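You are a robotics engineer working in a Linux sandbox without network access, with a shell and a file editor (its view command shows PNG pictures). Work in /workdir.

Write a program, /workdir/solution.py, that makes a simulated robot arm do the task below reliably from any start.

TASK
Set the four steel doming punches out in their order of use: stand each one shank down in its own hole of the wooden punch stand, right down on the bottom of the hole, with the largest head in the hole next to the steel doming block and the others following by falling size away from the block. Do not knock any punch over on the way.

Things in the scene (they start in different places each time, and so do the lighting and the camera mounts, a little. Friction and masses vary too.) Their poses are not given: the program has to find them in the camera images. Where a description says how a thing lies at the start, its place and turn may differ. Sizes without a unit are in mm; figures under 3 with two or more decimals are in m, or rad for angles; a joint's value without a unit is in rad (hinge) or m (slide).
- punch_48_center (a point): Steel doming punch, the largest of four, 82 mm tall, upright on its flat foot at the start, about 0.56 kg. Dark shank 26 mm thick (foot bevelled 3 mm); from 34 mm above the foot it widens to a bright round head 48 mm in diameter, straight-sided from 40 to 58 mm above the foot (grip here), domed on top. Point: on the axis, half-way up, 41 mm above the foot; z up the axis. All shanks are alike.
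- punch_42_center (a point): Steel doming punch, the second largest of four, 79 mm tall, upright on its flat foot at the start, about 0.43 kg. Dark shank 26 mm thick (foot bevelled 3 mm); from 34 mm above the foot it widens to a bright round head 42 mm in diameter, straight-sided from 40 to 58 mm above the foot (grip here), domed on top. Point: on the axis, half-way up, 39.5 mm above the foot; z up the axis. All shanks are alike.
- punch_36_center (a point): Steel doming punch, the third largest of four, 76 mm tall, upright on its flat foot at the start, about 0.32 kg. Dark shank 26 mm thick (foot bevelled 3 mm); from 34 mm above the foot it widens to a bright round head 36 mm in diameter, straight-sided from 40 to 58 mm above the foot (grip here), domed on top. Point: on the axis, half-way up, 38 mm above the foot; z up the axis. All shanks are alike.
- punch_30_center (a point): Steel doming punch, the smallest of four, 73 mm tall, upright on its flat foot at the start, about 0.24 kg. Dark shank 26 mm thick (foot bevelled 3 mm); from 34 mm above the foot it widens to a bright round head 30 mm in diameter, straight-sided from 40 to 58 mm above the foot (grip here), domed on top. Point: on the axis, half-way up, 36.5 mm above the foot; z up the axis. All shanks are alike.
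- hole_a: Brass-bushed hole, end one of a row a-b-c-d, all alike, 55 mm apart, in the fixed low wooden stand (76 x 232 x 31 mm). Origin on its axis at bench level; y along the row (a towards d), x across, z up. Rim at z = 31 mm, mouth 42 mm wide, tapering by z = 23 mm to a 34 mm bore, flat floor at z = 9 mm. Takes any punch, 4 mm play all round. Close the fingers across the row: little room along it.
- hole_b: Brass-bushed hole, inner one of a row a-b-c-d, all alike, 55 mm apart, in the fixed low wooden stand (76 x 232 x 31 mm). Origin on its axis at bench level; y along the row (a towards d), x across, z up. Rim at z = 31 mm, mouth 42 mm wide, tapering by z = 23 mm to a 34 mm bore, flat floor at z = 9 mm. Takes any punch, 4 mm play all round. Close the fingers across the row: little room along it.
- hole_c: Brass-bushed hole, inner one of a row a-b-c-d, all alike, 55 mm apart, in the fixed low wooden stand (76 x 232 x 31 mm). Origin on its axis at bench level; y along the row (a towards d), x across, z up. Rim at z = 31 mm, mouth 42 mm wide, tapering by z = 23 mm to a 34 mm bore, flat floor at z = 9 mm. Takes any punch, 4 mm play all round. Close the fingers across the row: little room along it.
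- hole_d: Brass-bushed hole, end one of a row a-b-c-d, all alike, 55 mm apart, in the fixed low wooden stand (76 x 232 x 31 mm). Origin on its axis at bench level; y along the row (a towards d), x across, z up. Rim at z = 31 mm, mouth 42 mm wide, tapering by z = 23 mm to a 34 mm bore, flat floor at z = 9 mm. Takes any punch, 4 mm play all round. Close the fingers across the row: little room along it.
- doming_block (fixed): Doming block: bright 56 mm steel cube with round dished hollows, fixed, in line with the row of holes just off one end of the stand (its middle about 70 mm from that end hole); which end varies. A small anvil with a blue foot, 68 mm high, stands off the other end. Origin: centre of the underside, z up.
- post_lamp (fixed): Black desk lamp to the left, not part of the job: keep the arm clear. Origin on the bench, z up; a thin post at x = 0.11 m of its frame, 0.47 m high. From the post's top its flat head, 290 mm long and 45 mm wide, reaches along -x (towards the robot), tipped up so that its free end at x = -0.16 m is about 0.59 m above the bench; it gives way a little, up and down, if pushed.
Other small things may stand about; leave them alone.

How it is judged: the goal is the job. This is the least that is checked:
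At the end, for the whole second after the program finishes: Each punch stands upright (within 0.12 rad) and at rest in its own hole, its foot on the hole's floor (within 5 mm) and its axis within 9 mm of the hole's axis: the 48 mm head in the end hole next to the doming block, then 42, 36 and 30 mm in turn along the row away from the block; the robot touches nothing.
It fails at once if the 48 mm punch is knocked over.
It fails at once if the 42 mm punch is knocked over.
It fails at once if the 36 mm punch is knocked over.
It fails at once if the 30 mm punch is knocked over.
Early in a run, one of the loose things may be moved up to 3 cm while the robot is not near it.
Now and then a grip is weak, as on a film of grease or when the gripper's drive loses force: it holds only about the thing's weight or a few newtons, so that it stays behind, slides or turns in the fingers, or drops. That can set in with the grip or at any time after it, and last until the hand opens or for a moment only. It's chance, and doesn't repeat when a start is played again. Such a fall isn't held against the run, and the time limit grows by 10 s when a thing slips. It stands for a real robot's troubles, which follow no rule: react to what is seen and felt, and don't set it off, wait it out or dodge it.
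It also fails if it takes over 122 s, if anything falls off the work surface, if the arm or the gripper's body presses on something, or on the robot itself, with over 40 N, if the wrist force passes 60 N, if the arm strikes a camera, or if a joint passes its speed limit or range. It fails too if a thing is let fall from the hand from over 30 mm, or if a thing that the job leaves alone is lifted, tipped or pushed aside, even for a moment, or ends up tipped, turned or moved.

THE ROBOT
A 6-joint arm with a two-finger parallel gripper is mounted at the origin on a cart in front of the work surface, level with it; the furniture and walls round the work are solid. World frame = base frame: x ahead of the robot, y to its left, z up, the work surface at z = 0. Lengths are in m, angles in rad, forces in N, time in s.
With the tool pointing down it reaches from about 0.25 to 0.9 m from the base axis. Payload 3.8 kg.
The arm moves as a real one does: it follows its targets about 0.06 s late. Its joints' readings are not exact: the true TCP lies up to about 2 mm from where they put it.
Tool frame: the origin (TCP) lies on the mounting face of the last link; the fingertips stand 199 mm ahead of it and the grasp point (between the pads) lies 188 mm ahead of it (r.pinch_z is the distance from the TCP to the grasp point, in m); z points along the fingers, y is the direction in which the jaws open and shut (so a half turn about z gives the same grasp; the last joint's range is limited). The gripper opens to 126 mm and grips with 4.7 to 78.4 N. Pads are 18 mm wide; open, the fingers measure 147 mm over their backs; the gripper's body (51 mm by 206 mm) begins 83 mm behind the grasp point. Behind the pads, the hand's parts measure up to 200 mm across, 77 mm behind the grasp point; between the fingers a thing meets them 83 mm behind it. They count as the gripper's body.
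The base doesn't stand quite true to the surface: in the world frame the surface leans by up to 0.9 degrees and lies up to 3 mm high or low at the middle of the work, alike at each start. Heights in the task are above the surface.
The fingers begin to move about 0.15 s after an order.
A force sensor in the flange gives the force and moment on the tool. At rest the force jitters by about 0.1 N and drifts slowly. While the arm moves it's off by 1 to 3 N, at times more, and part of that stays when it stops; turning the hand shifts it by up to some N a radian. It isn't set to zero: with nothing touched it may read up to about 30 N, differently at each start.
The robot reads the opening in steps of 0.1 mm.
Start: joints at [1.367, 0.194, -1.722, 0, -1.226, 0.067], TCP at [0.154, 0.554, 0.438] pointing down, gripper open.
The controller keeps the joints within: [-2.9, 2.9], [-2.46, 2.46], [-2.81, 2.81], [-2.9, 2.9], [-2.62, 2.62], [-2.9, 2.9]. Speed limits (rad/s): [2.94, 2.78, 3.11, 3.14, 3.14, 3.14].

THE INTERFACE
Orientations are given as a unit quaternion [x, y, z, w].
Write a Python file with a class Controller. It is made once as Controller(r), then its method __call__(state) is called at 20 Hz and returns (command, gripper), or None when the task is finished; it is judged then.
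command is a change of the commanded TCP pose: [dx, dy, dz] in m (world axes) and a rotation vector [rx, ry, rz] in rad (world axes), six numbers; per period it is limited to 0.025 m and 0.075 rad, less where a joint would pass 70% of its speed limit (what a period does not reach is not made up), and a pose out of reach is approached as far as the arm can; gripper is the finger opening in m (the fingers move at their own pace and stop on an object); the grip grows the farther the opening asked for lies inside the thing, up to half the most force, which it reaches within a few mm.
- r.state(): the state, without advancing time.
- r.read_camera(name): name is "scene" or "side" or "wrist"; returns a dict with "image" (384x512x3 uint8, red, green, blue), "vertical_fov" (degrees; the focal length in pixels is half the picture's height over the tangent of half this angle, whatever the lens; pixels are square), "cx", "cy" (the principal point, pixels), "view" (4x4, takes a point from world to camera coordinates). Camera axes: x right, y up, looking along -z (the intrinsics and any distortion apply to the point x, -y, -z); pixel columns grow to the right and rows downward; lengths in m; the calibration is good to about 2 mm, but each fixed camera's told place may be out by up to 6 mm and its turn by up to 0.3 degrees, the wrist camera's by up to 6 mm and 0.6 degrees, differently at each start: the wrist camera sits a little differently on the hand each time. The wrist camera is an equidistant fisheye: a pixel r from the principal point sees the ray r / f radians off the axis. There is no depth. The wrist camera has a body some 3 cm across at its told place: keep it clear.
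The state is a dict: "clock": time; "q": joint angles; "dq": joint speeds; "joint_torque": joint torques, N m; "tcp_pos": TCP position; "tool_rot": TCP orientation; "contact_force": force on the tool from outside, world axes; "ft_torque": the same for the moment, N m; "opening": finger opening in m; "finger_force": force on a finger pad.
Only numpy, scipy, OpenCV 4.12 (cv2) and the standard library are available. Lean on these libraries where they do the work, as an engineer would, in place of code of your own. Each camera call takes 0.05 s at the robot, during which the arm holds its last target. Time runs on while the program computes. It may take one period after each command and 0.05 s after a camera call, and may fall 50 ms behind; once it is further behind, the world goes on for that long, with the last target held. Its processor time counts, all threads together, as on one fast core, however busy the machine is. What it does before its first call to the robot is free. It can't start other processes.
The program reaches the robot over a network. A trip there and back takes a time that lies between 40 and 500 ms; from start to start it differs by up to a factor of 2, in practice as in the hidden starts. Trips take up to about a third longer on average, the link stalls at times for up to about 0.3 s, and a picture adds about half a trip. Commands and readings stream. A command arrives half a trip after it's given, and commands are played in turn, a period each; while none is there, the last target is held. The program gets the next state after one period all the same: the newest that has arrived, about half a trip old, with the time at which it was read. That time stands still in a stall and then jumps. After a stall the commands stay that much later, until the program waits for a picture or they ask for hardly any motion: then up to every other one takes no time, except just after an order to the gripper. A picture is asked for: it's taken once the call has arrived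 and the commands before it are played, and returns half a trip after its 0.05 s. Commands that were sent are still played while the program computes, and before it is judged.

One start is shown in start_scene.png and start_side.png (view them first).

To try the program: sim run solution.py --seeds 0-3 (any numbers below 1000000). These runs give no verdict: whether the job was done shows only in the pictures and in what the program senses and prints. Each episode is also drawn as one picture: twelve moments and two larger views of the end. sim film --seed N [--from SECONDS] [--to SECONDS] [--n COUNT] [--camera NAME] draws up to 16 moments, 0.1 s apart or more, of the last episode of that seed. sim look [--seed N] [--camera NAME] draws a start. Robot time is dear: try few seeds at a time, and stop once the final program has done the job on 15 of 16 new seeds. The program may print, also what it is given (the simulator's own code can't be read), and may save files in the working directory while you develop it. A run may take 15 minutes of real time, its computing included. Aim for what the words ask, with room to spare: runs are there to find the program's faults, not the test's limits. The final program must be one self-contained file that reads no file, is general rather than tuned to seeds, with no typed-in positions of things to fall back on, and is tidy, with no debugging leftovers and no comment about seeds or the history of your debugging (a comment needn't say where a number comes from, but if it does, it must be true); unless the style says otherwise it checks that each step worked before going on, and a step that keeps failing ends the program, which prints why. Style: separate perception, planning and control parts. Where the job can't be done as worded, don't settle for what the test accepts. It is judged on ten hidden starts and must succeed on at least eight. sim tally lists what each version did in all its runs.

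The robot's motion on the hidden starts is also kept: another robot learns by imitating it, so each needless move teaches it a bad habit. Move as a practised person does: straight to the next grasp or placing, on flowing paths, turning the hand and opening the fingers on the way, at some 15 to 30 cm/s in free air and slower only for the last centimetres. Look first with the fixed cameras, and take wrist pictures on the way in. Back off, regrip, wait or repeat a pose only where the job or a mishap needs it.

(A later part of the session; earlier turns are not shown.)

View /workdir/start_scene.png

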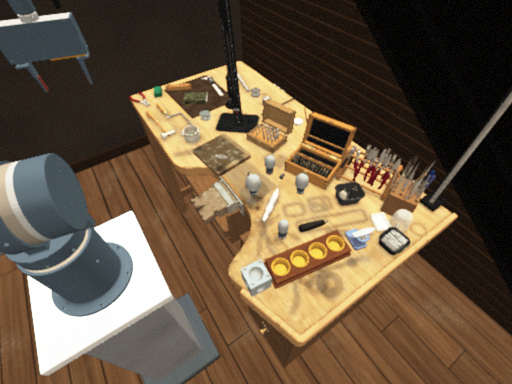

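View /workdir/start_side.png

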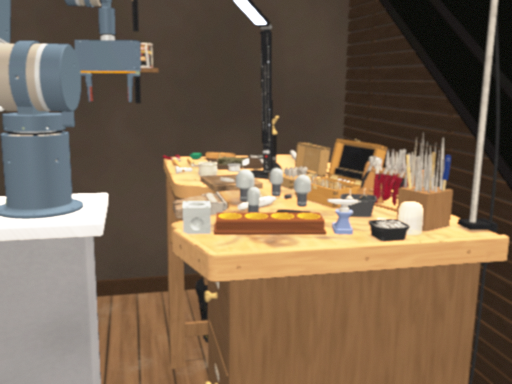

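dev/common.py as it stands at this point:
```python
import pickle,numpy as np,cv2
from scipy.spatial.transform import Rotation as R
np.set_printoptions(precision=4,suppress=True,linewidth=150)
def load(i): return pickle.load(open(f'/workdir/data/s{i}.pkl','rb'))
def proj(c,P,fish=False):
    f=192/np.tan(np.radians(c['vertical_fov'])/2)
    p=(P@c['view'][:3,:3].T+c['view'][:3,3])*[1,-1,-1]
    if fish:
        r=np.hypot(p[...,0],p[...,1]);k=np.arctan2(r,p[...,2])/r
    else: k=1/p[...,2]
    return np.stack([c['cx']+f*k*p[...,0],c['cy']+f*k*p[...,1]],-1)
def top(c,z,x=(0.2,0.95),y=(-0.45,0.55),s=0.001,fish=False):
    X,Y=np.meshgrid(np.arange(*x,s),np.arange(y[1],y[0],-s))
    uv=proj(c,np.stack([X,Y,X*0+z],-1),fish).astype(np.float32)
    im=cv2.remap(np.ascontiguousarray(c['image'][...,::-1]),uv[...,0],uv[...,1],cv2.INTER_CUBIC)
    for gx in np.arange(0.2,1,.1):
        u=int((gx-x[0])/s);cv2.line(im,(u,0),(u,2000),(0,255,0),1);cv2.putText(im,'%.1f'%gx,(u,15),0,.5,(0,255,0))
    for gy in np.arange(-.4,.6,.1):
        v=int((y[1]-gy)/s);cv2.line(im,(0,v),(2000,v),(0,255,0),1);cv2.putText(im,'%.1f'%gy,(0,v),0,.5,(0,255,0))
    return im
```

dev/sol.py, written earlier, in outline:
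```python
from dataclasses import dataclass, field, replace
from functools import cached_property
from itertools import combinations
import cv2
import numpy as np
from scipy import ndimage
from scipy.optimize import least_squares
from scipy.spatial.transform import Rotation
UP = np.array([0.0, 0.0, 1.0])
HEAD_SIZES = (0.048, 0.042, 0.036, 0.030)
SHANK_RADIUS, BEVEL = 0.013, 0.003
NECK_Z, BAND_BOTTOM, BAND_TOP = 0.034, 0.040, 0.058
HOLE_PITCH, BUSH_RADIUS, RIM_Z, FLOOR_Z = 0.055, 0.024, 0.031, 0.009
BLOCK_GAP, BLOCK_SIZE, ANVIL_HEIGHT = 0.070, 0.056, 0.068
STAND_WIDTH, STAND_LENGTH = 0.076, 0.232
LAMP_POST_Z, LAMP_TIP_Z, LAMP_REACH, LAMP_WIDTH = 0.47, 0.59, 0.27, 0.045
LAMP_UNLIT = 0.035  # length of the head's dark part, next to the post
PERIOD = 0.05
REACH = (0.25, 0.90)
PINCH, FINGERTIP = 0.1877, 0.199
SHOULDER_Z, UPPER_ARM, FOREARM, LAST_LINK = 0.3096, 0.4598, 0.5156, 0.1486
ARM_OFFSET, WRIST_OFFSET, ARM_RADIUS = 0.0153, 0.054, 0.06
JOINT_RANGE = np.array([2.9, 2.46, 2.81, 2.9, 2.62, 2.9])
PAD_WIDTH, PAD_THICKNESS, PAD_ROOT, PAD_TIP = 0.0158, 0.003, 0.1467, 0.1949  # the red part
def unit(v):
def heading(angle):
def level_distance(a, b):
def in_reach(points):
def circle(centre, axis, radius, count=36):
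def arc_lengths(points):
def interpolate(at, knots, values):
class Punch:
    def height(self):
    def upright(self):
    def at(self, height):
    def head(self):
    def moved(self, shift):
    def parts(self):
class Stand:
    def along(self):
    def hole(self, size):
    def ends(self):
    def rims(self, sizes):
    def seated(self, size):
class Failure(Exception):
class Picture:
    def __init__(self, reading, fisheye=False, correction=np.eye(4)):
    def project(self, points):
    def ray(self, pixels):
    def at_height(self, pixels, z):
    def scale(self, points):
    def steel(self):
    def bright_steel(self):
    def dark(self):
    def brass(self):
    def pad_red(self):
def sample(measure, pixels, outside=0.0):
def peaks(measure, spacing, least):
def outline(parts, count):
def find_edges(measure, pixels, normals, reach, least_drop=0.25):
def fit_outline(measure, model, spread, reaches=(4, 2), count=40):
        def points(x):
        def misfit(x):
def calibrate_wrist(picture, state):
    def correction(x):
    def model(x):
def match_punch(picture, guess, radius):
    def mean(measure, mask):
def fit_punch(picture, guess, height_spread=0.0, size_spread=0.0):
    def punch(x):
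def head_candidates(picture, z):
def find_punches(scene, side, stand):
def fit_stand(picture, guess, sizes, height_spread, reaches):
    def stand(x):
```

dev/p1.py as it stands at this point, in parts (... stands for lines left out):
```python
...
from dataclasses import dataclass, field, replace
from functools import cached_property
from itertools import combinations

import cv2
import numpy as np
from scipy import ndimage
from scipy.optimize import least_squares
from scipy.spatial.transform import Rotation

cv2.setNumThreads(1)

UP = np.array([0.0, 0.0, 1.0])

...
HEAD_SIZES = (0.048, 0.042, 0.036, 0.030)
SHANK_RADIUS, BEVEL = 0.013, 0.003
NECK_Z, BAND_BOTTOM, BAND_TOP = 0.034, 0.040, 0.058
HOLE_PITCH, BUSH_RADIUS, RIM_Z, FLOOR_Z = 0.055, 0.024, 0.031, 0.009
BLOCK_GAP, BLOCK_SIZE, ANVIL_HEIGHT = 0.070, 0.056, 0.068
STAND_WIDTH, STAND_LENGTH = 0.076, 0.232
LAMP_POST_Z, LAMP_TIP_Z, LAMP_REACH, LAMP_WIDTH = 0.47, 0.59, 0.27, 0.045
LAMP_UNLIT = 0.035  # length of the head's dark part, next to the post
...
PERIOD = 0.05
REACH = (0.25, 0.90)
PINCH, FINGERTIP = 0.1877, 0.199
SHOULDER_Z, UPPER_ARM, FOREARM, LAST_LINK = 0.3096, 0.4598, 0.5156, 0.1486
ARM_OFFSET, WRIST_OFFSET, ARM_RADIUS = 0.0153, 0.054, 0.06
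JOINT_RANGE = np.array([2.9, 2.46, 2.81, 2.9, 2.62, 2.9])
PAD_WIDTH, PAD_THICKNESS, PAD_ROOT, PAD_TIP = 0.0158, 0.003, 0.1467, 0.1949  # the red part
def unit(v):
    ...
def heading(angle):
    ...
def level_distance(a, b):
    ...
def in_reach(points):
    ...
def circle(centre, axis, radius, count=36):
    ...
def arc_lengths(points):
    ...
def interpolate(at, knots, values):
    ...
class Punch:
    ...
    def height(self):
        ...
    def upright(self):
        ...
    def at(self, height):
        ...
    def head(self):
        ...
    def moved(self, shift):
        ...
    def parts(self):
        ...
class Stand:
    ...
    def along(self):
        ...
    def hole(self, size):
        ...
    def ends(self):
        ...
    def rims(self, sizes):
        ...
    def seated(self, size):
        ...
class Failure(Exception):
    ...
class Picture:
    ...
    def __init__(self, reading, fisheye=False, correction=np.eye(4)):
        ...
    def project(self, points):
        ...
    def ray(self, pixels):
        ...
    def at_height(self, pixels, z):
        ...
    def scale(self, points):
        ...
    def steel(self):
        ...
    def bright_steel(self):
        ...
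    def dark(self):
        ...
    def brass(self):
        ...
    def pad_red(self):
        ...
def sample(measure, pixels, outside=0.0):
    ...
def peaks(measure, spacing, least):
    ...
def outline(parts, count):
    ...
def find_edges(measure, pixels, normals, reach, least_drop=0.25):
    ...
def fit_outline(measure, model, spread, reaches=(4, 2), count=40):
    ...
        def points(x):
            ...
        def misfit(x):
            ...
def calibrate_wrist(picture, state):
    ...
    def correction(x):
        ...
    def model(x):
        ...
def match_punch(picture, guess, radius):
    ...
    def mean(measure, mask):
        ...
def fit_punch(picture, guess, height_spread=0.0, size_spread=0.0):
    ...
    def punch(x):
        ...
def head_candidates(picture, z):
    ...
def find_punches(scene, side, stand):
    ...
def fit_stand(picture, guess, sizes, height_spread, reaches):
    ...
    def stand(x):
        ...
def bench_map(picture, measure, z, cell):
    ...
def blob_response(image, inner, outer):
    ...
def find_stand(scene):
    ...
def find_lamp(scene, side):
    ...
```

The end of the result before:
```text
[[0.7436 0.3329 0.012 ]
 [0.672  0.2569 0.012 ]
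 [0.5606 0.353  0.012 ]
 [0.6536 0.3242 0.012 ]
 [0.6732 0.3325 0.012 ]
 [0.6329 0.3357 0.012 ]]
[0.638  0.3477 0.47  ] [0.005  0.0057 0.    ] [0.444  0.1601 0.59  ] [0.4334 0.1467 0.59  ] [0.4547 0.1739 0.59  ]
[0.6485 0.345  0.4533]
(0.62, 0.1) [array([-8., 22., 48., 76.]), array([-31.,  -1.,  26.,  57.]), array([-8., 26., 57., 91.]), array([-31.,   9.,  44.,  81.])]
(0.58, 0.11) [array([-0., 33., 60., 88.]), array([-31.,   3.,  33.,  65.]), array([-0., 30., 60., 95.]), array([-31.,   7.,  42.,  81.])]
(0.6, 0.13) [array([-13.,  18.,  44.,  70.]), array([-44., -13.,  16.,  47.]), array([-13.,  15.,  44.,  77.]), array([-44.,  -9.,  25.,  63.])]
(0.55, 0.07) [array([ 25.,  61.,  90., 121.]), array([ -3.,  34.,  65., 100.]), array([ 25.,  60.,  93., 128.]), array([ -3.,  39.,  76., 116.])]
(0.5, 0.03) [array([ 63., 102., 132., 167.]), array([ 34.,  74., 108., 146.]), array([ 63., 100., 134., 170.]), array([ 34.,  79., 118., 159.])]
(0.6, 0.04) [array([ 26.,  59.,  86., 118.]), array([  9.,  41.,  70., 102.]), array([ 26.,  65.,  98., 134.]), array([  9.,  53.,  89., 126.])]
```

```bash
cd /workdir; sed -i 's/^LAMP_UNLIT = 0.035.*/LAMP_UNLIT = 0.05  # from the post to where the head shows fully lit/' dev/p1.py
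sed -i '/^LEAN = /d' dev/p2.py
cat >> dev/p2.py <<'E'


def hand_points(poses, opening):
    """Points on the fingers, the gripper's body and the wrist camera, for each pose."""
    fingers = [(x, side * (opening / 2 + y), z) for x in (-0.009, 0.009) for side in (-1, 1)
               for z, back in ((FINGERTIP - PINCH, 0.0105), (-0.02, 0.0105), (-0.045, 0.02))
               for y in (0, back)]
    body = [(x, y, z) for x in (-0.026, 0.026) for y in np.linspace(-0.103, 0.103, 9)
            for z in (-0.077, -0.11, -0.17)]
    local = np.array(fingers + body + [(0.092, -0.023, -0.155)])
    return poses[:, None, :3] + local @ orientation(poses).as_matrix().transpose(0, 2, 1)


def rounded(waypoints, upright_blend=0.028, level_blend=0.06):
    """A dense path through the waypoints, with its corners cut smoothly."""
    points = [waypoints[-1]]
    for point in waypoints[-2:0:-1]:
        if min(np.linalg.norm((point - p) * POSE_METRIC) for p in (points[0], waypoints[0])) > 0.002:
            points.insert(0, point)
    points.insert(0, waypoints[0])

    def towards(corner, other):
        length = np.linalg.norm((other - corner) * POSE_METRIC)
        steep = abs(other[2] - corner[2]) > 0.9 * length
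        blend = upright_blend if steep else max(level_blend, length / 4)
        return corner + (other - corner) * min(blend / length, 0.5)

    path, t = [points[:1]], np.linspace(0, 1, 25)[:, None]
    for before, corner, after in zip(points, points[1:], points[2:]):
        path.append((1 - t) ** 2 * towards(corner, before) + 2 * t * (1 - t) * corner
                    + t ** 2 * towards(corner, after))
    path = np.concatenate(path + [points[-1:]])
    length = arc_lengths(path * POSE_METRIC)
    return interpolate(np.linspace(0, length[-1], int(length[-1] / 0.003) + 4), length, path)


def timed(path, end_speed=0.0, gentle_start=False, gentle_end=False):
    """The path's poses at each control period, within the speed and acceleration limits."""
    length = arc_lengths(path * POSE_METRIC)
    if length[-1] < 1e-4:
        return path[-1:]
    step = length[-1] / (len(path) - 1)
    direction = np.gradient(path * POSE_METRIC, step, axis=0)
    curvature = np.linalg.norm(np.gradient(direction, step, axis=0), axis=1)
    joint_rate = np.abs(np.gradient(np.unwrap(arm_postures(path)[0], axis=0), step, axis=0))
    limit = np.minimum(np.sqrt(ACCELERATION / (curvature + 1e-6)),
                       JOINT_SPEED / joint_rate.max(axis=1)).clip(0.02, SPEED)
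    if gentle_start:
        limit = np.minimum(limit, 0.05 + 4 * length)
    if gentle_end:
        limit = np.minimum(limit, 0.03 + 4 * (length[-1] - length))
    limit[[0, -1]] = 0.0, end_speed
    speed = np.sqrt(np.min(limit ** 2 + 2 * ACCELERATION * np.abs(length - length[:, None]), axis=1))
    time = np.r_[0.0, np.cumsum(2 * step / (speed[1:] + speed[:-1]))]
    ticks = np.linspace(0, time[-1], int(np.ceil(time[-1] / PERIOD)) + 1)[1:]
    return interpolate(CubicHermiteSpline(time, length, speed)(ticks), length, path)


class Planner:
    """Holds what is known of the bench, and chooses grasps and paths among it."""

    def __init__(self, stand, punches, lamp):
        self.stand, self.punches, self.lamp = stand, punches, lamp

    def order(self):
        """Nearest hole first, so that the wrist camera has the empty ones ahead of it."""
        return sorted(HEAD_SIZES, key=lambda size: level_distance(self.stand.hole(size), 0.0))

    def row_yaw(self):
        """The yaw that closes the jaws across the row, with the camera on the far side."""
        first, *_, last = (self.stand.hole(size) for size in self.order())
        return np.arctan2(last[1] - first[1], last[0] - first[0])

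    def gaps(self, points, without):
        """Level gaps to each obstacle and heights above it, leaving one punch out."""
        stand, nothing = self.stand, np.zeros(3)
        block, anvil = stand.ends()
        obstacles = [(stand.centre + RIM_Z * UP, stand.along * (STAND_LENGTH / 2 - 0.025),
                      STAND_WIDTH / 2),
                     (block + BLOCK_SIZE * UP, nothing, 0.68 * BLOCK_SIZE),
                     (anvil + ANVIL_HEIGHT * UP, stand.along * 0.02, 0.02)]
        for punch in self.punches.values():
            if punch.size != without:
                top = punch.at(BAND_TOP)[2] + punch.size / 2
                obstacles.append((np.r_[punch.at(BAND_TOP / 2)[:2], top],
                                  punch.axis * [1, 1, 0] * BAND_TOP / 2, punch.size / 2))
        top, half, radius = (np.array(column) for column in zip(*obstacles))
        offset = points[..., None, :] - top
        share = np.sum(offset * half, axis=-1) / (np.sum(half ** 2, axis=-1) + 1e-12)
        return level_distance(offset, share.clip(-1, 1)[..., None] * half) - radius, offset[..., 2]

    def hand_room(self, poses, size):
        """The open hand's least gap to the things round a punch, for each pose."""
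        beside, above = self.gaps(hand_points(poses, size + JAW_PLAY), size)
        return np.maximum(beside, 2 * above).min(axis=(1, 2))

    def grasp_at(self, punch, yaw, lean):
        return np.r_[punch.at(GRIP_Z), yaw, lean]

    def grasp(self, punch, near_yaw=None, blocked=()):
        """The grasp of an upright punch that needs least turning and leaves enough room."""
        home = self.row_yaw()
        grasps = np.array([self.grasp_at(punch, home + turn, lean)
                           for turn in np.linspace(-1.65, 1.65, 23) for lean in (0, 0.2, 0.35, 0.5)])
        above = grasps + np.r_[0, 0, 0.08, 0, 0]
        over_hole = above.copy()
        over_hole[:, :2], over_hole[:, 3] = self.stand.hole(punch.size)[:2], home
        stations = np.concatenate([[grasps], np.linspace(above, over_hole, 3),
                                   [over_hole - np.r_[0, 0, 0.07, 0, 0]]])
        arm = arm_room(stations.reshape(-1, 5), self.lamp).reshape(len(stations), -1).min(axis=0)
        yaw, lean = grasps[:, 3], grasps[:, 4]
        cost = (0.3 * np.abs(yaw - home) + lean
                + 150 * np.maximum(0.012 - self.hand_room(grasps, punch.size), 0)
                + 40 * np.maximum(LAMP_GAP - arm, 0))
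        if near_yaw is not None:
            cost += 0.6 * np.abs(yaw - near_yaw)
        for bad_yaw in blocked:
            cost += 2.0 * (np.abs(np.sin(yaw - bad_yaw)) < 0.5)
        return grasps[np.argmin(cost)]

    def placing(self, held, pose):
        """The pose that stands the held punch on the floor of its hole."""
        goal = np.r_[0, 0, 0, self.row_yaw(), pose[4]]
        goal[:3] = self.stand.seated(held.size).foot - carried(held, pose, goal).foot
        return goal

    def route(self, start, goal, opening, held=None):
        """Up, over and down: as low as the things below allow, and curving in past the lamp."""
        best = None
        for inset in np.arange(0, 0.21, 0.03):
            t = np.linspace(0, 1, 25)[:, None]
            inwards = -unit((start + goal) * [1, 1, 0, 0, 0])
            line = at_level(start, 0) * (1 - t) + at_level(goal, 0) * t
            via = line[len(line) // 2] + inset * inwards
            line += inset * inwards * (1 - np.abs(2 * t - 1))
            cloud = hand_points(line, opening)
            if held is not None:
                skin = np.concatenate(held.parts())[::6] - start[:3]
                turns = (orientation(line) * orientation(start).inv()).as_matrix()
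                cloud = np.hstack([cloud, line[:, None, :3] + skin @ turns.transpose(0, 2, 1)])
            beside, above = self.gaps(cloud, held and held.size)
            level = HEADROOM + np.max(-above[beside < 0.025], initial=CLUTTER_Z - cloud[..., 2].min())
            first, last = (at_level(pose, max(level, pose[2])) for pose in (start, goal))
            path = rounded([start, first, *[at_level(via, level)] * int(inset > 0), last, goal])
            room = arm_room(path[::4], self.lamp)
            if best is None or room.min() > best[0] + 0.003:
                best = room.min(), path
            if room.min() > min(LAMP_GAP, arm_room(np.array([first, last]), self.lamp).min()) - 0.005:
                break
        return best[1]
E
sed -i 's/^from scipy.optimize/from scipy.interpolate import CubicHermiteSpline\nfrom scipy.optimize/' dev/p1.py
cat > dev/p3.py <<'E'


# ======================================================================================
# Control
# ======================================================================================
CREEP = 0.015

class Controller:
    def __init__(self, robot):
        self.robot = robot
        self.state = robot.state()
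        self.pose = pose_of(self.state)
        self.tcp, self.tool = np.array(self.state["tcp_pos"]), Rotation.from_quat(self.state["tool_rot"])
        self.opening = self.state["opening"]
        self.steps = self.job()

    def __call__(self, state):
        self.state = state
        try:
            self.pose = next(self.steps)
        except StopIteration:
            return None
        except Failure as failure:
            print(f"Stopped: {failure}")
            return None
        tcp, tool = flange(self.pose), orientation(self.pose)
        command = np.r_[tcp - self.tcp, (tool * self.tool.inv()).as_rotvec()]
        self.tcp, self.tool = tcp, tool
        return command, self.opening

    def wrist(self):
        return Picture(self.robot.read_camera("wrist"), True, self.correction)

    def wait(self, seconds, until=lambda: False):
        for _ in range(round(seconds / PERIOD)):
            if until():
                return True
            yield self.pose
        return until()

    def job(self):
        scene, side = (Picture(self.robot.read_camera(name)) for name in ("scene", "side"))
        self.correction = calibrate_wrist(Picture(self.robot.read_camera("wrist"), True), self.robot.state())
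        stand = find_stand(scene)
        plan = self.plan = Planner(stand, find_punches(scene, side, stand), find_lamp(scene, side))
        for k, size in enumerate(plan.order()):
            punch = plan.punches[size]
            grasp = plan.grasp(punch)
            for pose in timed(plan.route(self.pose, at_level(grasp, punch.height + HOVER), size + JAW_PLAY), gentle_start=k > 0):
                if pose[2] > 0.105:
                    self.opening = size + JAW_PLAY
                yield pose
            picture = self.wrist()
            seen, score = match_punch(picture, punch, 0.04)
            seen, support = fit_punch(picture, seen, 0.002)
            print(size, self.state['clock'], grasp[3:].round(2), punch.foot.round(4), seen.foot.round(4), round(score, 2), support)
            grasp = plan.grasp_at(seen, *grasp[3:])
            shift = level_distance(grasp[:3], self.pose[:3])
            yield from timed(rounded([self.pose, at_level(grasp, self.pose[2] - max(0.04 - 2 * shift, 0)), grasp]), gentle_end=True)
            self.opening = size - SQUEEZE
            yield from self.wait(1.5, lambda: self.state["finger_force"] > 25)
            goal = plan.placing(seen, grasp)
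            if k == 0:
                yield from timed(plan.route(grasp, goal + [0, 0, 0.04, 0, 0], size, seen), gentle_start=True)
                picture = self.wrist()
                plan.stand, support = fit_stand(picture, plan.stand, plan.order()[1:], 0.004, (14, 7, 3, 2))
                print(stand, plan.stand, support)
                goal = plan.placing(seen, grasp)
                path = rounded([self.pose, goal + [0, 0, 0.028, 0, 0], goal + [0, 0, 0.003, 0, 0]])
            else:
                path = plan.route(grasp, goal + [0, 0, 0.003, 0, 0], size, seen)
            yield from timed(path, CREEP, k > 0, True)
            base = self.state["contact_force"][2]
            while self.state["contact_force"][2] - base < 4 and self.pose[2] > goal[2] - 0.008:
                yield self.pose - [0, 0, CREEP * PERIOD, 0, 0]
            print('  seat', self.state['clock'], (pose_of(self.state) - goal).round(4))
            self.opening = size + RELEASE_PLAY
            yield from self.wait(1.5, lambda: self.state["opening"] > size + 0.008)
            plan.punches[size] = plan.stand.seated(size)
        yield from timed(rounded([self.pose, at_level(self.pose, 0.125)]), gentle_start=True)
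        self.wrist(); self.robot.read_camera("scene"); self.robot.read_camera("side")
E
cat > dev/logtail.py <<'E'


import pickle as _pk
_Base = Controller
class _R:
    def __init__(s, r): s.r = r; s.pics = []; s.pinch_z = r.pinch_z
    def state(s): return s.r.state()
    def read_camera(s, n):
        c = s.r.read_camera(n); s.pics.append(dict(c, name=n, state=s.r.state())); return c
class Controller(_Base):
    def __init__(s, r):
        s._r = _R(r); s._log = []; super().__init__(s._r)
    def __call__(s, st):
        try: out = super().__call__(st)
        except Exception:
            import traceback; print(traceback.format_exc()); out = None
        s._log.append(dict(st, pose=s.pose.copy(), g=s.opening))
        if out is None or len(s._log) % 400 == 0:
            n = '/workdir/data/run_%d.pkl' % int(abs(s._r.pics[0]['view'][0, 3]) * 1e8)
            _pk.dump((s._log, s._r.pics), open(n, 'wb')); print(n)
        return out
E
cat > dev/go.sh <<'E'
#!/bin/bash
cd /workdir; cat dev/p1.py dev/p2.py dev/p3.py > dev/sol.py; cat dev/sol.py $2 dev/logtail.py > dev/logged.py
sim run dev/logged.py --seeds $1 > dev/out.txt; grep -v 'data/run_' dev/out.txt
awk '/^seed [0-9]+:/{s=$2+0} /data\/run_/{print "mv -f",$1,"/workdir/data/r" s ".pkl 2>/dev/null"}' dev/out.txt | bash; true
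E
chmod +x dev/go.sh; time dev/go.sh 0-1
cat > dev/lg.py <<'E'
import sys
from common import *
from sol import *
np.set_printoptions(precision=1,floatmode='fixed')
log,pics=pickle.load(open(f'/workdir/data/r{sys.argv[1]}.pkl','rb'))
for l in log:
    if float(sys.argv[2])<l['clock']<float(sys.argv[3]): print('%.2f'%l['clock'],l['pose'][:3]*1e3,(pose_of(l)-l['pose'])[:3]*1e3,'%.0f %.1f %.1f'%(l['g']*1e3,l['opening']*1e3,l['finger_force']),l['contact_force'])
E
python3 dev/lg.py 0 3.5 14
```

```text
seed 0: ran (30.77 s, 0.27 s of it while the program computed)
  peaks (forces smoothed over 0.04 s; joint_speed as a share of its limit): {'wrist_N': 48.12, 'joint_speed': 0.28}
  printed:
    0.03 4.1833 [-0.08  0.  ] [ 0.4167 -0.2037  0.    ] [ 0.4166 -0.2052  0.0006] 0.59 1.0
    Stand(centre=array([ 0.5013966 , -0.31228201,  0.        ]), angle=np.float64(3.0631661550494393)) Stand(centre=array([ 5.03368376e-01, -3.11682171e-01, -1.03727140e-04]), angle=np.float64(3.0657255063086826)) 0.8666666666666667
      seat 7.8667 [ 0.001   0.      0.0012 -0.      0.0032]
    0.036 10.0167 [-0.08  0.  ] [ 0.4878 -0.0016  0.    ] [ 0.4873 -0.005   0.0032] 0.47 0.7954545454545454
      seat 13.775 [ 0.0009 -0.0008  0.0023  0.0007  0.0032]
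    0.042 16.025 [-0.08  0.  ] [0.5831 0.0116 0.    ] [0.5896 0.0202 0.0022] 0.65 1.0
      seat 20.1417 [ 0.001  -0.      0.0009 -0.0007  0.0036]
    0.048 22.8417 [-0.08  0.35] [0.594  0.1018 0.    ] [0.5891 0.0954 0.0024] 0.72 1.0
      seat 27.7333 [ 0.0006 -0.0004  0.0008 -0.0008  0.0032]
seed 1: ran (28.91 s, 0.15 s of it while the program computed)
  peaks (forces smoothed over 0.04 s; joint_speed as a share of its limit): {'wrist_N': 50.31, 'joint_speed': 0.4}
  printed:
    0.03 3.4667 [0.31 0.2 ] [0.5975 0.0705 0.    ] [0.5913 0.0669 0.0012] 0.62 1.0
    Stand(centre=array([ 0.50485913, -0.27373087,  0.        ]), angle=np.float64(3.1499020823585258)) Stand(centre=array([ 5.02387494e-01, -2.73164138e-01,  9.08862650e-05]), angle=np.float64(3.1483618026440707)) 1.0
      seat 8.4 [ 0.001   0.0001 -0.0005  0.0002  0.0032]
    0.036 10.6 [-0.74  0.  ] [ 0.6415 -0.1937 -0.    ] [ 0.637  -0.1934 -0.0021] 0.57 1.0
      seat 14.6167 [ 0.0002 -0.0002 -0.0057 -0.0011  0.0022]
    0.042 16.1667 [0.01 0.  ] [ 0.4395 -0.1568  0.    ] [ 0.4349 -0.1576 -0.0007] 0.7 1.0
      seat 19.9333 [ 0.0005 -0.0007 -0.0004 -0.0018  0.003 ]
    0.048 21.9833 [0.01 0.  ] [ 0.5138 -0.0116  0.    ] [ 0.5015 -0.0307  0.0016] 0.61 0.918918918918919
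      seat 26.25 [0.0012 0.0003 0.0008 0.0019 0.0027]
seed 0 drawn, picture: /workdir/pics/film_43_0.png
seed 1 drawn, picture: /workdir/pics/film_43_1.png
2 run
3.53 [ 380.9 -100.6  124.6] [-16.2  36.4   7.4] 54 54.0 0.0 [10.7 -2.5 -8.1]
3.58 [ 384.9 -112.1  122.4] [-16.1  36.5   7.4] 54 54.0 0.0 [10.4 -3.3 -7.0]
3.63 [ 388.9 -123.6  120.2] [-16.1  36.6   7.5] 54 54.0 0.0 [ 9.9 -3.6 -8.1]
3.68 [ 392.9 -135.1  118.0] [-16.1  36.8   7.5] 54 54.0 0.0 [10.5 -3.5 -6.9]
3.73 [ 396.8 -146.5  115.9] [-16.0  36.9   7.6] 54 54.0 0.0 [10.5 -3.5 -7.2]
3.78 [ 400.8 -158.0  113.7] [-16.0  37.0   7.7] 54 54.0 0.0 [10.5 -4.4 -6.4]
3.83 [ 404.8 -169.5  111.5] [-15.9  37.1   7.7] 54 54.0 0.0 [10.7 -4.5 -6.5]
3.88 [ 408.4 -179.9  109.5] [-15.5  36.1   7.6] 54 54.0 0.0 [11.4 -4.7 -7.1]
3.93 [ 411.4 -188.5  107.9] [-14.4  33.3   7.1] 54 54.0 0.0 [ 9.7 -4.1 -7.8]
3.98 [ 413.7 -195.1  106.6] [-13.4  30.5   6.6] 54 54.0 0.0 [10.7 -5.2 -7.2]
4.03 [ 415.4 -199.9  105.7] [-10.6  22.9   5.2] 54 54.0 0.0 [10.2 -5.5 -6.6]
4.08 [ 416.4 -202.7  105.2] [-8.4 16.7  4.0] 54 54.0 0.0 [11.2 -6.8 -7.1]
4.13 [ 416.7 -203.7  105.0] [-6.0 10.4  2.7] 54 54.0 0.0 [11.1 -7.7 -7.2]
4.18 [ 416.7 -203.7  104.0] [-3.8  5.2  2.8] 54 54.0 0.0 [10.9 -6.9 -7.5]
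4.35 [ 416.7 -203.8  100.9] [-1.1  0.6  5.1] 54 54.0 0.0 [10.8 -5.8 -7.4]
4.40 [ 416.7 -204.1   95.7] [-1.0  0.8 10.2] 54 54.0 0.0 [10.1 -5.6 -7.3]
4.45 [ 416.7 -204.4   88.5] [ 0.1  0.7 17.3] 54 54.0 0.0 [10.8 -5.5 -6.7]
4.50 [ 416.7 -204.7   80.1] [ 1.9  0.3 24.2] 54 54.0 0.0 [10.5 -5.9 -5.7]
4.55 [ 416.6 -205.0   72.9] [ 4.2 -0.3 27.8] 54 54.0 0.0 [11.1 -5.3 -5.5]
4.60 [ 416.6 -205.1   67.0] [ 5.9 -0.8 27.5] 54 54.0 0.0 [11.4 -5.7 -5.4]
4.65 [ 416.6 -205.2   62.2] [ 6.0 -0.8 23.9] 54 54.0 0.0 [11.5 -6.1 -6.7]
4.70 [ 416.6 -205.2   58.1] [ 4.9 -0.3 19.3] 54 54.0 0.0 [10.6 -6.2 -6.7]
4.75 [ 416.6 -205.2   54.8] [ 3.6  0.2 15.0] 54 54.0 0.0 [10.6 -6.7 -7.1]
4.80 [ 416.6 -205.2   52.0] [ 2.5  0.6 11.7] 54 54.0 0.0 [10.3 -5.8 -7.8]
4.85 [ 416.6 -205.2   49.8] [1.8 0.8 9.3] 54 54.0 0.0 [10.8 -6.4 -7.5]
4.90 [ 416.6 -205.2   48.0] [1.4 0.7 7.7] 54 54.0 0.0 [10.8 -5.8 -7.1]
4.95 [ 416.6 -205.2   46.9] [1.3 0.5 6.2] 54 54.0 0.0 [10.8 -5.5 -7.3]
5.00 [ 416.6 -205.2   46.6] [1.3 0.2 4.5] 54 54.0 0.0 [10.5 -6.0 -7.0]
5.04 [ 416.6 -205.2   46.6] [1.2 0.1 3.1] 22 54.0 0.0 [10.7 -6.3 -6.8]
5.10 [ 416.6 -205.2   46.6] [1.0 0.1 1.8] 22 54.0 0.0 [10.4 -6.0 -7.1]
5.15 [ 416.6 -205.2   46.6] [0.8 0.1 1.3] 22 54.0 0.0 [10.3 -6.1 -7.0]
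5.20 [ 416.6 -205.2   46.6] [0.8 0.0 1.2] 22 54.0 0.0 [10.4 -6.1 -6.6]
5.25 [ 416.6 -205.2   46.6] [0.8 0.0 1.2] 22 53.7 0.0 [10.4 -6.5 -6.5]
5.30 [ 416.6 -205.2   46.6] [0.7 0.0 1.2] 22 47.8 0.0 [10.6 -6.0 -6.6]
5.35 [ 416.6 -205.2   46.6] [0.7 0.0 1.2] 22 38.4 0.0 [10.7 -5.8 -6.1]
5.40 [ 416.6 -205.2   47.4] [ 0.8 -0.0  0.5] 22 29.2 40.0 [ 9.7 -3.3 -6.4]
5.45 [ 416.6 -205.2   49.7] [ 0.8 -0.0 -1.8] 22 29.2 39.2 [10.6 -6.1 -5.7]
5.50 [ 416.6 -205.2   53.0] [ 0.8 -0.0 -5.2] 22 29.2 39.2 [10.4 -6.2 -5.9]
5.55 [ 416.6 -205.2   57.0] [ 0.8 -0.0 -9.2] 22 29.2 39.2 [10.6 -6.3 -5.4]
5.59 [ 416.6 -205.2   61.9] [  0.7   0.0 -14.0] 22 29.2 39.2 [ 11.0  -6.6 -10.3]
5.65 [ 416.6 -205.2   67.9] [ -0.9   0.6 -18.2] 22 29.2 39.2 [ 10.5  -6.1 -10.3]
5.70 [ 416.6 -205.2   75.1] [ -2.7   1.4 -22.2] 22 29.2 39.2 [ 10.8  -6.1 -10.7]
5.75 [ 416.6 -205.2   83.9] [ -4.1   2.2 -26.3] 22 29.2 39.2 [ 10.8  -5.6 -10.5]
5.80 [ 416.6 -205.2   94.5] [ -4.9   2.6 -30.6] 22 29.2 39.2 [ 10.1  -5.5 -11.1]
5.84 [ 416.6 -205.2  104.5] [ -4.6   2.5 -34.0] 22 29.2 39.2 [ 11.3  -6.2 -10.9]
5.90 [ 416.7 -206.0  112.3] [ -3.9   3.0 -31.1] 22 29.2 39.2 [ 10.4  -7.1 -10.0]
5.95 [ 416.7 -208.6  118.6] [ -3.5   5.4 -26.9] 22 29.2 39.2 [11.6 -5.8 -9.7]
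6.00 [ 416.8 -213.2  123.8] [ -2.7   9.6 -21.5] 22 29.2 39.2 [11.7 -4.7 -8.9]
6.05 [ 417.0 -220.0  128.1] [ -1.7  15.4 -16.4] 22 29.2 39.2 [10.8 -5.2 -8.5]
6.10 [ 417.2 -229.6  131.4] [ -1.3  22.6 -12.4] 22 29.2 39.2 [11.1 -3.9 -8.5]
6.15 [ 417.5 -241.6  133.4] [-1.3 30.4 -8.7] 22 29.2 39.2 [10.9 -3.9 -8.5]
6.20 [ 417.9 -254.6  134.0] [-1.4 36.8 -4.7] 22 29.2 39.2 [ 10.2  -3.8 -10.4]
6.25 [ 418.2 -267.7  133.7] [-0.6 40.2  0.4] 22 29.2 39.2 [ 9.9 -3.9 -8.8]
6.30 [ 418.5 -280.1  132.4] [ 0.2 40.4  5.3] 22 29.2 39.2 [10.0 -5.1 -8.1]
6.35 [ 418.8 -290.3  130.1] [ 0.9 37.0  9.3] 22 29.2 39.2 [10.7 -5.5 -7.6]
6.40 [ 419.0 -297.9  126.9] [ 1.2 30.8 12.6] 22 29.2 39.2 [10.6 -5.9 -8.9]
6.45 [ 419.1 -302.8  122.9] [ 1.2 22.7 15.1] 22 29.2 39.2 [10.9 -6.2 -8.7]
6.50 [ 419.1 -305.3  118.2] [ 0.5 14.5 17.3] 22 29.2 39.2 [10.2 -7.5 -8.9]
6.55 [ 419.2 -305.8  111.7] [-0.8  7.3 20.2] 22 29.2 39.2 [ 9.2 -7.4 -8.6]
6.60 [ 419.2 -305.8  104.5] [-0.9  2.0 22.7] 22 29.2 39.2 [10.6 -7.8 -8.5]
6.65 [ 419.2 -305.8   99.2] [-0.5 -0.7 22.2] 22 29.2 39.2 [ 10.0  -6.5 -10.0]
6.70 [ 419.2 -305.8   96.1] [ 1.3 -2.2 19.9] 22 29.2 39.2 [12.6 -5.5 -7.9]
6.75 [ 419.2 -305.8   95.0] [ 2.4 -3.0 14.6] 22 29.2 39.2 [11.6 -6.4 -8.4]
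6.80 [ 419.3 -305.8   94.1] [ 1.5 -2.5  9.1] 22 29.2 39.2 [ 10.5  -6.1 -10.1]
6.97 [ 419.8 -305.7   91.3] [-2.1 -0.7  3.8] 22 29.2 39.2 [10.7 -6.1 -8.6]
7.02 [ 420.4 -305.6   86.6] [-2.5 -0.9  8.4] 22 29.2 39.2 [10.2 -6.0 -9.2]
7.07 [ 420.9 -305.5   80.7] [-2.0 -1.2 14.3] 22 29.2 39.2 [ 9.9 -5.6 -8.6]
7.12 [ 421.1 -305.4   75.6] [-0.4 -1.6 18.3] 22 29.2 39.2 [10.2 -5.3 -7.6]
7.17 [ 421.1 -305.4   71.4] [ 1.5 -1.9 19.3] 22 29.2 39.2 [11.3 -5.4 -6.6]
7.22 [ 421.1 -305.4   67.8] [ 2.4 -1.6 17.4] 22 29.2 39.2 [11.2 -5.6 -8.5]
7.27 [ 421.1 -305.4   64.9] [ 1.8 -0.8 13.8] 22 29.2 39.2 [10.7 -5.3 -9.2]
7.32 [ 421.1 -305.4   62.5] [ 0.7  0.2 10.1] 22 29.2 39.2 [10.9 -5.8 -9.8]
7.37 [ 421.1 -305.4   60.4] [-0.2  0.8  7.3] 22 29.2 39.2 [10.6 -5.4 -9.8]
7.42 [ 421.1 -305.4   58.9] [-0.6  1.1  5.4] 22 29.2 39.2 [10.0 -5.8 -9.9]
7.47 [ 421.1 -305.4   57.9] [-0.5  1.0  4.1] 22 29.2 39.2 [10.9 -6.0 -9.8]
7.52 [ 421.1 -305.4   57.1] [-0.1  0.8  3.3] 22 29.2 39.2 [11.2 -5.6 -9.4]
7.57 [ 421.1 -305.4   56.4] [0.2 0.5 3.0] 22 29.2 39.2 [11.1 -5.5 -9.2]
7.62 [ 421.1 -305.4   55.6] [0.5 0.4 3.0] 22 29.2 39.2 [11.1 -5.4 -9.2]
7.67 [ 421.1 -305.4   54.9] [0.6 0.3 3.3] 22 29.2 39.2 [11.1 -5.3 -9.6]
7.72 [ 421.1 -305.4   54.1] [0.8 0.2 3.6] 22 29.2 39.2 [11.3 -5.3 -9.2]
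7.77 [ 421.1 -305.4   53.4] [0.8 0.2 3.7] 22 29.2 39.2 [11.2 -5.4 -9.2]
7.82 [ 421.1 -305.4   52.6] [0.8 0.2 3.8] 22 29.2 39.2 [11.1 -5.4 -9.2]
7.87 [ 421.1 -305.4   52.6] [1.0 0.0 3.4] 50 29.2 39.2 [ 9.0 -3.6 18.3]
7.92 [ 421.1 -305.4   52.6] [1.1 0.0 3.3] 50 29.2 39.2 [ 8.2 -1.9 31.9]
7.97 [ 421.1 -305.4   52.6] [ 1.1 -0.0  3.3] 50 29.2 39.2 [ 8.1 -2.2 34.4]
8.02 [ 421.1 -305.4   52.6] [ 1.1 -0.0  3.3] 50 29.2 39.2 [ 8.2 -2.2 34.7]
8.07 [ 421.1 -305.4   52.6] [ 1.1 -0.0  3.3] 50 29.5 12.8 [ 8.9 -5.4 19.0]
8.12 [ 421.1 -305.4   52.6] [ 1.3 -0.1  2.5] 50 35.4 0.0 [11.7 -6.0 -5.3]
8.17 [ 421.1 -305.4   53.4] [1.1 0.0 1.1] 50 44.0 0.0 [10.2 -5.5 -7.3]
8.22 [ 421.1 -305.4   55.8] [ 0.9  0.1 -1.7] 50 47.9 0.0 [ 9.9 -5.5 -6.9]
8.27 [ 421.1 -305.4   59.3] [ 0.9  0.1 -5.2] 50 49.2 0.0 [10.5 -5.6 -6.6]
8.32 [ 421.1 -305.4   63.5] [ 0.9  0.1 -9.4] 50 49.8 0.0 [10.8 -5.8 -6.2]
8.37 [ 421.1 -305.4   68.6] [  0.8   0.2 -14.5] 50 49.9 0.0 [11.3 -6.7 -7.1]
8.42 [ 421.1 -305.4   74.9] [ -0.9   1.2 -19.6] 50 50.0 0.0 [10.4 -6.0 -7.7]
8.47 [ 421.1 -305.4   82.5] [ -2.7   2.3 -24.2] 50 50.0 0.0 [10.7 -6.1 -8.2]
8.52 [ 421.2 -304.8   89.7] [ -4.1   2.5 -26.7] 50 50.0 0.0 [ 9.9 -5.6 -8.6]
8.57 [ 421.8 -302.2   95.4] [ -5.0   0.2 -25.6] 50 50.0 0.0 [10.7 -5.8 -8.8]
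8.62 [ 422.9 -297.3  100.5] [ -5.3  -5.2 -21.9] 50 50.0 0.0 [10.2 -7.2 -8.2]
8.67 [ 424.6 -289.5  104.9] [ -5.2 -13.4 -17.1] 50 50.0 0.0 [10.3 -6.9 -7.7]
8.72 [ 426.9 -279.1  108.5] [ -5.0 -23.0 -12.3] 60 50.0 0.0 [11.1 -7.6 -5.8]
8.77 [ 429.7 -266.4  110.9] [ -5.6 -31.9  -8.2] 60 50.0 0.0 [10.4 -7.2 -7.7]
8.82 [ 432.5 -253.4  112.3] [ -4.8 -38.6  -3.5] 60 50.0 0.0 [10.3 -7.1 -7.0]
8.87 [ 435.4 -240.4  113.0] [ -3.6 -42.4   0.6] 60 50.0 0.0 [10.5 -7.6 -6.9]
8.92 [ 438.3 -227.3  113.2] [ -3.1 -43.3   3.4] 60 50.3 0.0 [10.4 -7.2 -5.5]
8.97 [ 441.1 -214.2  113.2] [ -3.1 -42.7   5.0] 60 55.5 0.0 [10.4 -7.5 -5.6]
9.02 [ 444.0 -201.2  113.2] [ -3.4 -41.7   5.5] 60 58.4 0.0 [10.4 -6.3 -6.5]
9.07 [ 446.9 -188.1  113.2] [ -3.9 -40.8   5.5] 60 59.5 0.0 [10.2 -7.1 -6.4]
9.12 [ 449.7 -175.0  113.2] [ -4.4 -40.2   5.2] 60 59.8 0.0 [10.2 -6.7 -6.3]
9.17 [ 452.6 -162.0  113.2] [ -4.9 -39.8   5.0] 60 59.9 0.0 [10.9 -6.4 -7.0]
9.22 [ 455.5 -148.9  113.2] [ -5.2 -39.5   4.8] 60 60.0 0.0 [10.0 -7.0 -7.6]
9.27 [ 458.4 -135.8  113.2] [ -5.4 -39.4   4.8] 60 60.0 0.0 [11.2 -6.1 -6.6]
9.32 [ 461.2 -122.8  113.2] [ -5.6 -39.2   4.8] 60 60.0 0.0 [10.8 -5.9 -7.1]
9.37 [ 464.1 -109.7  113.2] [ -5.7 -39.1   4.8] 60 60.0 0.0 [10.7 -6.2 -7.2]
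9.42 [467.0 -96.6 113.2] [ -5.8 -39.0   4.8] 60 60.0 0.0 [10.7 -6.7 -6.6]
9.45 [469.8 -83.5 113.2] [ -6.8 -43.2   4.8] 60 60.0 0.0 [10.9 -6.3 -6.4]
9.45 [472.7 -70.5 113.2] [ -9.7 -56.3   4.8] 60 60.0 0.0 [10.9 -6.3 -6.4]
9.57 [475.6 -57.4 113.1] [ -6.3 -40.3   5.0] 60 60.0 0.0 [11.5 -3.2 -6.6]
9.62 [478.5 -44.3 113.0] [ -7.7 -45.7   5.0] 60 60.0 0.0 [11.4 -7.6 -6.8]
9.67 [481.2 -31.8 112.8] [ -8.7 -48.7   5.2] 60 60.0 0.0 [10.4 -8.4 -6.1]
9.72 [483.5 -21.2 112.6] [ -9.1 -47.3   5.5] 60 60.0 0.0 [10.3 -7.0 -7.5]
9.77 [485.4 -12.8 112.2] [ -9.3 -42.5   5.9] 60 60.0 0.0 [10.1 -6.1 -6.6]
9.81 [486.7  -6.6 111.7] [ -9.1 -37.5   6.4] 60 60.0 0.0 [10.5 -6.5 -6.7]
9.87 [487.6  -2.5 111.0] [ -7.3 -26.8   7.2] 60 60.0 0.0 [10.1 -5.6 -7.3]
9.92 [487.8  -1.7 108.9] [ -5.0 -16.7   9.3] 60 60.0 0.0 [10.8 -4.9 -6.9]
9.97 [487.8  -1.6 108.0] [-3.0 -8.0 10.0] 60 60.0 0.0 [ 9.8 -5.2 -7.5]
10.02 [487.8  -1.7 107.0] [-1.6 -1.6 10.4] 60 60.0 0.0 [10.2 -4.6 -7.1]
10.22 [487.8  -2.1 103.9] [0.4 3.3 6.8] 60 60.0 0.0 [10.6 -5.9 -7.0]
10.28 [487.7  -2.6  98.7] [ 0.6  3.8 11.4] 60 60.0 0.0 [10.7 -6.6 -6.6]
10.32 [487.6  -3.3  91.4] [ 1.6  4.6 17.9] 60 60.0 0.0 [10.5 -5.7 -5.7]
10.38 [487.4  -4.1  83.0] [ 3.5  5.1 24.6] 60 60.0 0.0 [10.4 -5.6 -5.7]
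10.43 [487.4  -4.6  75.8] [ 5.6  4.9 27.9] 60 60.0 0.0 [11.5 -5.4 -4.9]
10.47 [487.3  -4.8  69.8] [ 6.2  4.4 28.4] 60 60.0 0.0 [12.1 -5.1 -5.2]
10.53 [487.3  -5.0  64.9] [ 5.2  3.2 23.1] 60 60.0 0.0 [10.7 -6.4 -6.2]
10.57 [487.3  -5.0  60.8] [ 3.5  2.3 18.3] 60 60.0 0.0 [10.5 -6.2 -6.8]
10.62 [487.3  -5.0  57.5] [ 2.0  1.7 14.0] 60 60.0 0.0 [10.9 -6.4 -7.0]
10.68 [487.3  -5.0  54.7] [ 1.0  1.3 10.8] 60 60.0 0.0 [10.6 -6.1 -6.9]
10.72 [487.3  -5.0  52.4] [0.6 1.1 8.6] 60 60.0 0.0 [10.6 -6.2 -6.8]
10.78 [487.3  -5.0  50.7] [0.6 1.1 7.2] 60 60.0 0.0 [10.1 -6.0 -6.6]
10.82 [487.3  -5.0  49.6] [0.8 1.0 5.8] 60 60.0 0.0 [10.5 -6.4 -6.5]
10.88 [487.3  -5.0  49.2] [1.0 1.0 4.2] 60 60.0 0.0 [10.4 -5.8 -6.6]
10.93 [487.3  -5.0  49.2] [1.0 1.0 2.7] 28 60.0 0.0 [10.6 -5.9 -7.3]
10.97 [487.3  -5.0  49.2] [0.8 1.0 1.6] 28 60.0 0.0 [11.0 -6.1 -7.1]
11.03 [487.3  -5.0  49.2] [0.7 0.9 1.1] 28 60.0 0.0 [10.8 -5.8 -7.1]
11.07 [487.3  -5.0  49.2] [0.6 0.9 1.1] 28 60.0 0.0 [10.7 -5.7 -7.1]
11.12 [487.3  -5.0  49.2] [0.6 0.8 1.1] 28 59.7 0.0 [10.8 -5.7 -7.1]
11.18 [487.3  -5.0  49.2] [0.7 0.5 1.1] 28 53.8 0.0 [10.5 -6.0 -7.2]
11.22 [487.3  -5.0  49.2] [0.7 0.4 1.1] 28 44.4 0.0 [10.9 -5.8 -7.0]
11.28 [487.3  -5.0  50.0] [0.8 0.4 0.4] 28 35.2 40.1 [11.2 -3.8 -7.6]
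11.32 [487.3  -5.0  52.4] [ 0.8  0.4 -2.0] 28 35.1 39.2 [10.4 -5.6 -7.2]
11.38 [487.3  -5.0  55.8] [ 0.8  0.4 -5.4] 28 35.1 39.2 [10.4 -6.0 -7.1]
11.43 [487.3  -5.0  59.9] [ 0.7  0.4 -9.6] 28 35.1 39.2 [10.6 -5.7 -6.8]
11.47 [487.3  -5.0  65.0] [  0.6   0.3 -14.4] 28 35.1 39.2 [ 11.2  -5.7 -12.6]
11.53 [487.3  -5.0  71.2] [ -0.9   0.2 -18.9] 28 35.1 39.2 [ 11.0  -5.7 -11.9]
11.57 [487.3  -5.0  78.6] [ -2.9   0.1 -23.1] 28 35.1 39.2 [ 11.0  -5.8 -11.6]
11.62 [487.3  -5.3  86.3] [ -4.6   0.3 -25.9] 28 35.1 39.2 [  9.9  -6.1 -11.5]
11.68 [487.2  -7.5  92.2] [ -5.3   2.5 -25.3] 28 35.1 39.2 [  9.9  -6.8 -12.0]
11.72 [487.0 -11.9  97.3] [ -4.6   6.9 -22.2] 28 35.1 39.2 [ 10.5  -6.3 -10.7]
11.78 [486.8 -19.1 101.9] [ -2.8  13.8 -18.0] 28 35.1 39.2 [ 10.9  -5.2 -10.1]
11.82 [486.4 -29.1 105.6] [ -0.7  22.1 -13.8] 28 35.1 39.2 [10.5 -4.7 -9.6]
11.88 [485.9 -41.5 108.3] [  0.9  30.7 -10.0] 28 35.1 39.2 [11.0 -4.4 -9.9]
11.93 [485.5 -54.7 110.0] [ 1.8 37.2 -6.4] 28 35.1 39.2 [11.5 -4.2 -9.5]
11.97 [485.0 -67.9 110.8] [ 2.2 40.8 -3.4] 28 35.1 39.2 [ 11.1  -4.6 -10.0]
12.03 [484.5 -81.2 111.0] [ 2.3 41.9 -0.9] 28 35.1 39.2 [ 10.9  -5.1 -10.3]
12.07 [484.0 -94.5 111.0] [ 2.1 41.7  0.8] 28 35.1 39.2 [11.1 -4.7 -9.9]
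12.12 [ 483.5 -107.8  111.0] [ 2.0 41.1  1.9] 28 35.1 39.2 [ 11.1  -6.0 -10.8]
12.18 [ 483.0 -121.1  111.0] [ 2.1 40.5  3.3] 28 35.1 39.2 [ 10.6  -5.6 -11.5]
12.22 [ 482.5 -134.3  111.0] [ 2.5 40.1  4.6] 28 35.1 39.2 [10.7 -5.4 -9.7]
12.28 [ 482.0 -147.6  111.0] [ 2.7 39.9  5.4] 28 35.1 39.2 [ 10.4  -4.6 -10.0]
12.32 [ 481.5 -160.9  111.0] [ 2.7 39.7  5.7] 28 35.1 39.2 [ 10.4  -4.7 -10.0]
12.38 [ 481.0 -174.2  111.0] [ 2.7 39.7  5.7] 28 35.1 39.2 [ 10.5  -5.3 -10.7]
12.43 [ 480.5 -187.4  111.0] [ 2.6 39.6  5.6] 28 35.1 39.2 [ 10.8  -4.8 -10.7]
12.47 [ 480.0 -200.7  111.0] [ 2.6 41.8  5.6] 28 35.1 39.2 [ 10.5  -4.4 -10.0]
12.53 [ 479.5 -214.0  111.0] [ 2.4 39.5  5.5] 28 35.1 39.2 [ 10.3  -4.6 -10.5]
12.57 [ 479.0 -227.3  111.0] [ 2.4 39.5  5.6] 28 35.1 39.2 [ 10.9  -4.5 -10.3]
12.62 [ 478.5 -240.6  110.9] [ 2.4 39.5  5.7] 28 35.1 39.2 [ 10.4  -5.2 -10.6]
12.68 [ 478.0 -253.8  110.4] [ 2.3 39.4  6.2] 28 35.1 39.2 [ 10.3  -5.7 -10.5]
12.72 [ 477.5 -267.1  109.3] [ 2.3 39.3  7.4] 28 35.1 39.2 [ 10.6  -5.5 -10.0]
12.78 [ 477.0 -280.1  107.2] [ 2.3 39.0  9.5] 28 35.1 39.2 [ 10.9  -5.1 -10.9]
12.82 [ 476.6 -291.2  104.1] [ 2.4 36.7 12.3] 28 35.1 39.2 [ 10.9  -5.7 -10.0]
12.88 [ 476.3 -299.7  100.1] [ 2.4 31.9 15.5] 28 35.1 39.2 [10.3 -5.4 -9.7]
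12.93 [ 476.1 -305.4   95.4] [ 2.1 24.6 18.5] 28 35.1 39.2 [11.5 -6.8 -9.9]
12.97 [ 476.0 -308.6   90.1] [ 1.3 16.4 21.0] 28 35.1 39.2 [12.0 -7.5 -9.2]
13.03 [ 475.9 -309.6   83.8] [-0.2  8.6 23.4] 28 35.1 39.2 [ 9.8 -7.8 -9.3]
13.07 [ 475.9 -309.6   77.8] [-0.4  2.3 24.0] 28 35.1 39.2 [11.4 -7.1 -9.3]
13.12 [ 475.9 -309.6   72.9] [-0.2 -1.2 22.4] 28 35.1 39.2 [10.5 -7.6 -9.0]
13.18 [ 475.9 -309.6   68.9] [ 0.5 -2.4 19.8] 28 35.1 39.2 [  9.9  -6.1 -10.1]
13.22 [ 475.9 -309.6   65.6] [ 1.8 -3.1 17.1] 28 35.1 39.2 [ 11.1  -6.7 -10.4]
13.28 [ 475.9 -309.6   62.9] [ 1.9 -3.2 14.2] 28 35.1 39.2 [ 11.0  -6.3 -11.2]
13.32 [ 475.9 -309.6   60.6] [ 1.1 -2.8 11.4] 28 35.1 39.2 [ 10.6  -6.3 -10.5]
13.38 [ 475.9 -309.6   58.9] [ 0.2 -2.3  8.9] 28 35.1 39.2 [ 10.7  -5.2 -11.0]
13.43 [ 475.9 -309.6   57.9] [-0.4 -1.9  6.7] 28 35.1 39.2 [ 10.3  -5.1 -10.4]
13.47 [ 475.9 -309.6   57.1] [-0.6 -1.8  5.0] 28 35.1 39.2 [ 10.1  -5.7 -10.4]
13.53 [ 475.9 -309.6   56.4] [-0.6 -1.7  4.1] 28 35.1 39.2 [ 10.4  -5.5 -10.2]
13.57 [ 475.9 -309.6   55.6] [-0.4 -1.5  3.7] 28 35.1 39.2 [ 10.8  -6.1 -10.6]
13.62 [ 475.9 -309.6   54.9] [-0.0 -1.2  3.8] 28 35.1 39.2 [ 10.7  -6.3 -10.4]
13.68 [ 475.9 -309.6   54.1] [ 0.3 -1.0  4.0] 28 35.1 39.2 [ 10.8  -6.0 -10.1]
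13.72 [ 475.9 -309.6   53.4] [ 0.6 -0.8  4.1] 28 35.1 39.2 [ 10.6  -6.1 -10.2]
13.78 [ 475.9 -309.6   53.4] [ 0.9 -0.8  3.8] 56 35.1 39.2 [ 9.1 -6.3  9.6]
13.82 [ 475.9 -309.6   53.4] [ 1.1 -0.8  3.7] 56 35.1 39.2 [ 7.0 -6.1 23.2]
13.88 [ 475.9 -309.6   53.4] [ 1.2 -0.8  3.7] 56 35.1 39.2 [ 6.4 -5.4 26.4]
13.93 [ 475.9 -309.6   53.4] [ 1.2 -0.8  3.7] 56 35.1 39.2 [ 6.5 -5.4 26.7]
13.97 [ 475.9 -309.6   53.4] [ 1.2 -0.8  3.6] 56 35.4 13.3 [ 7.1 -7.0 17.4]

real	1m8.756s
user	0m0.077s
sys	0m0.013s
```

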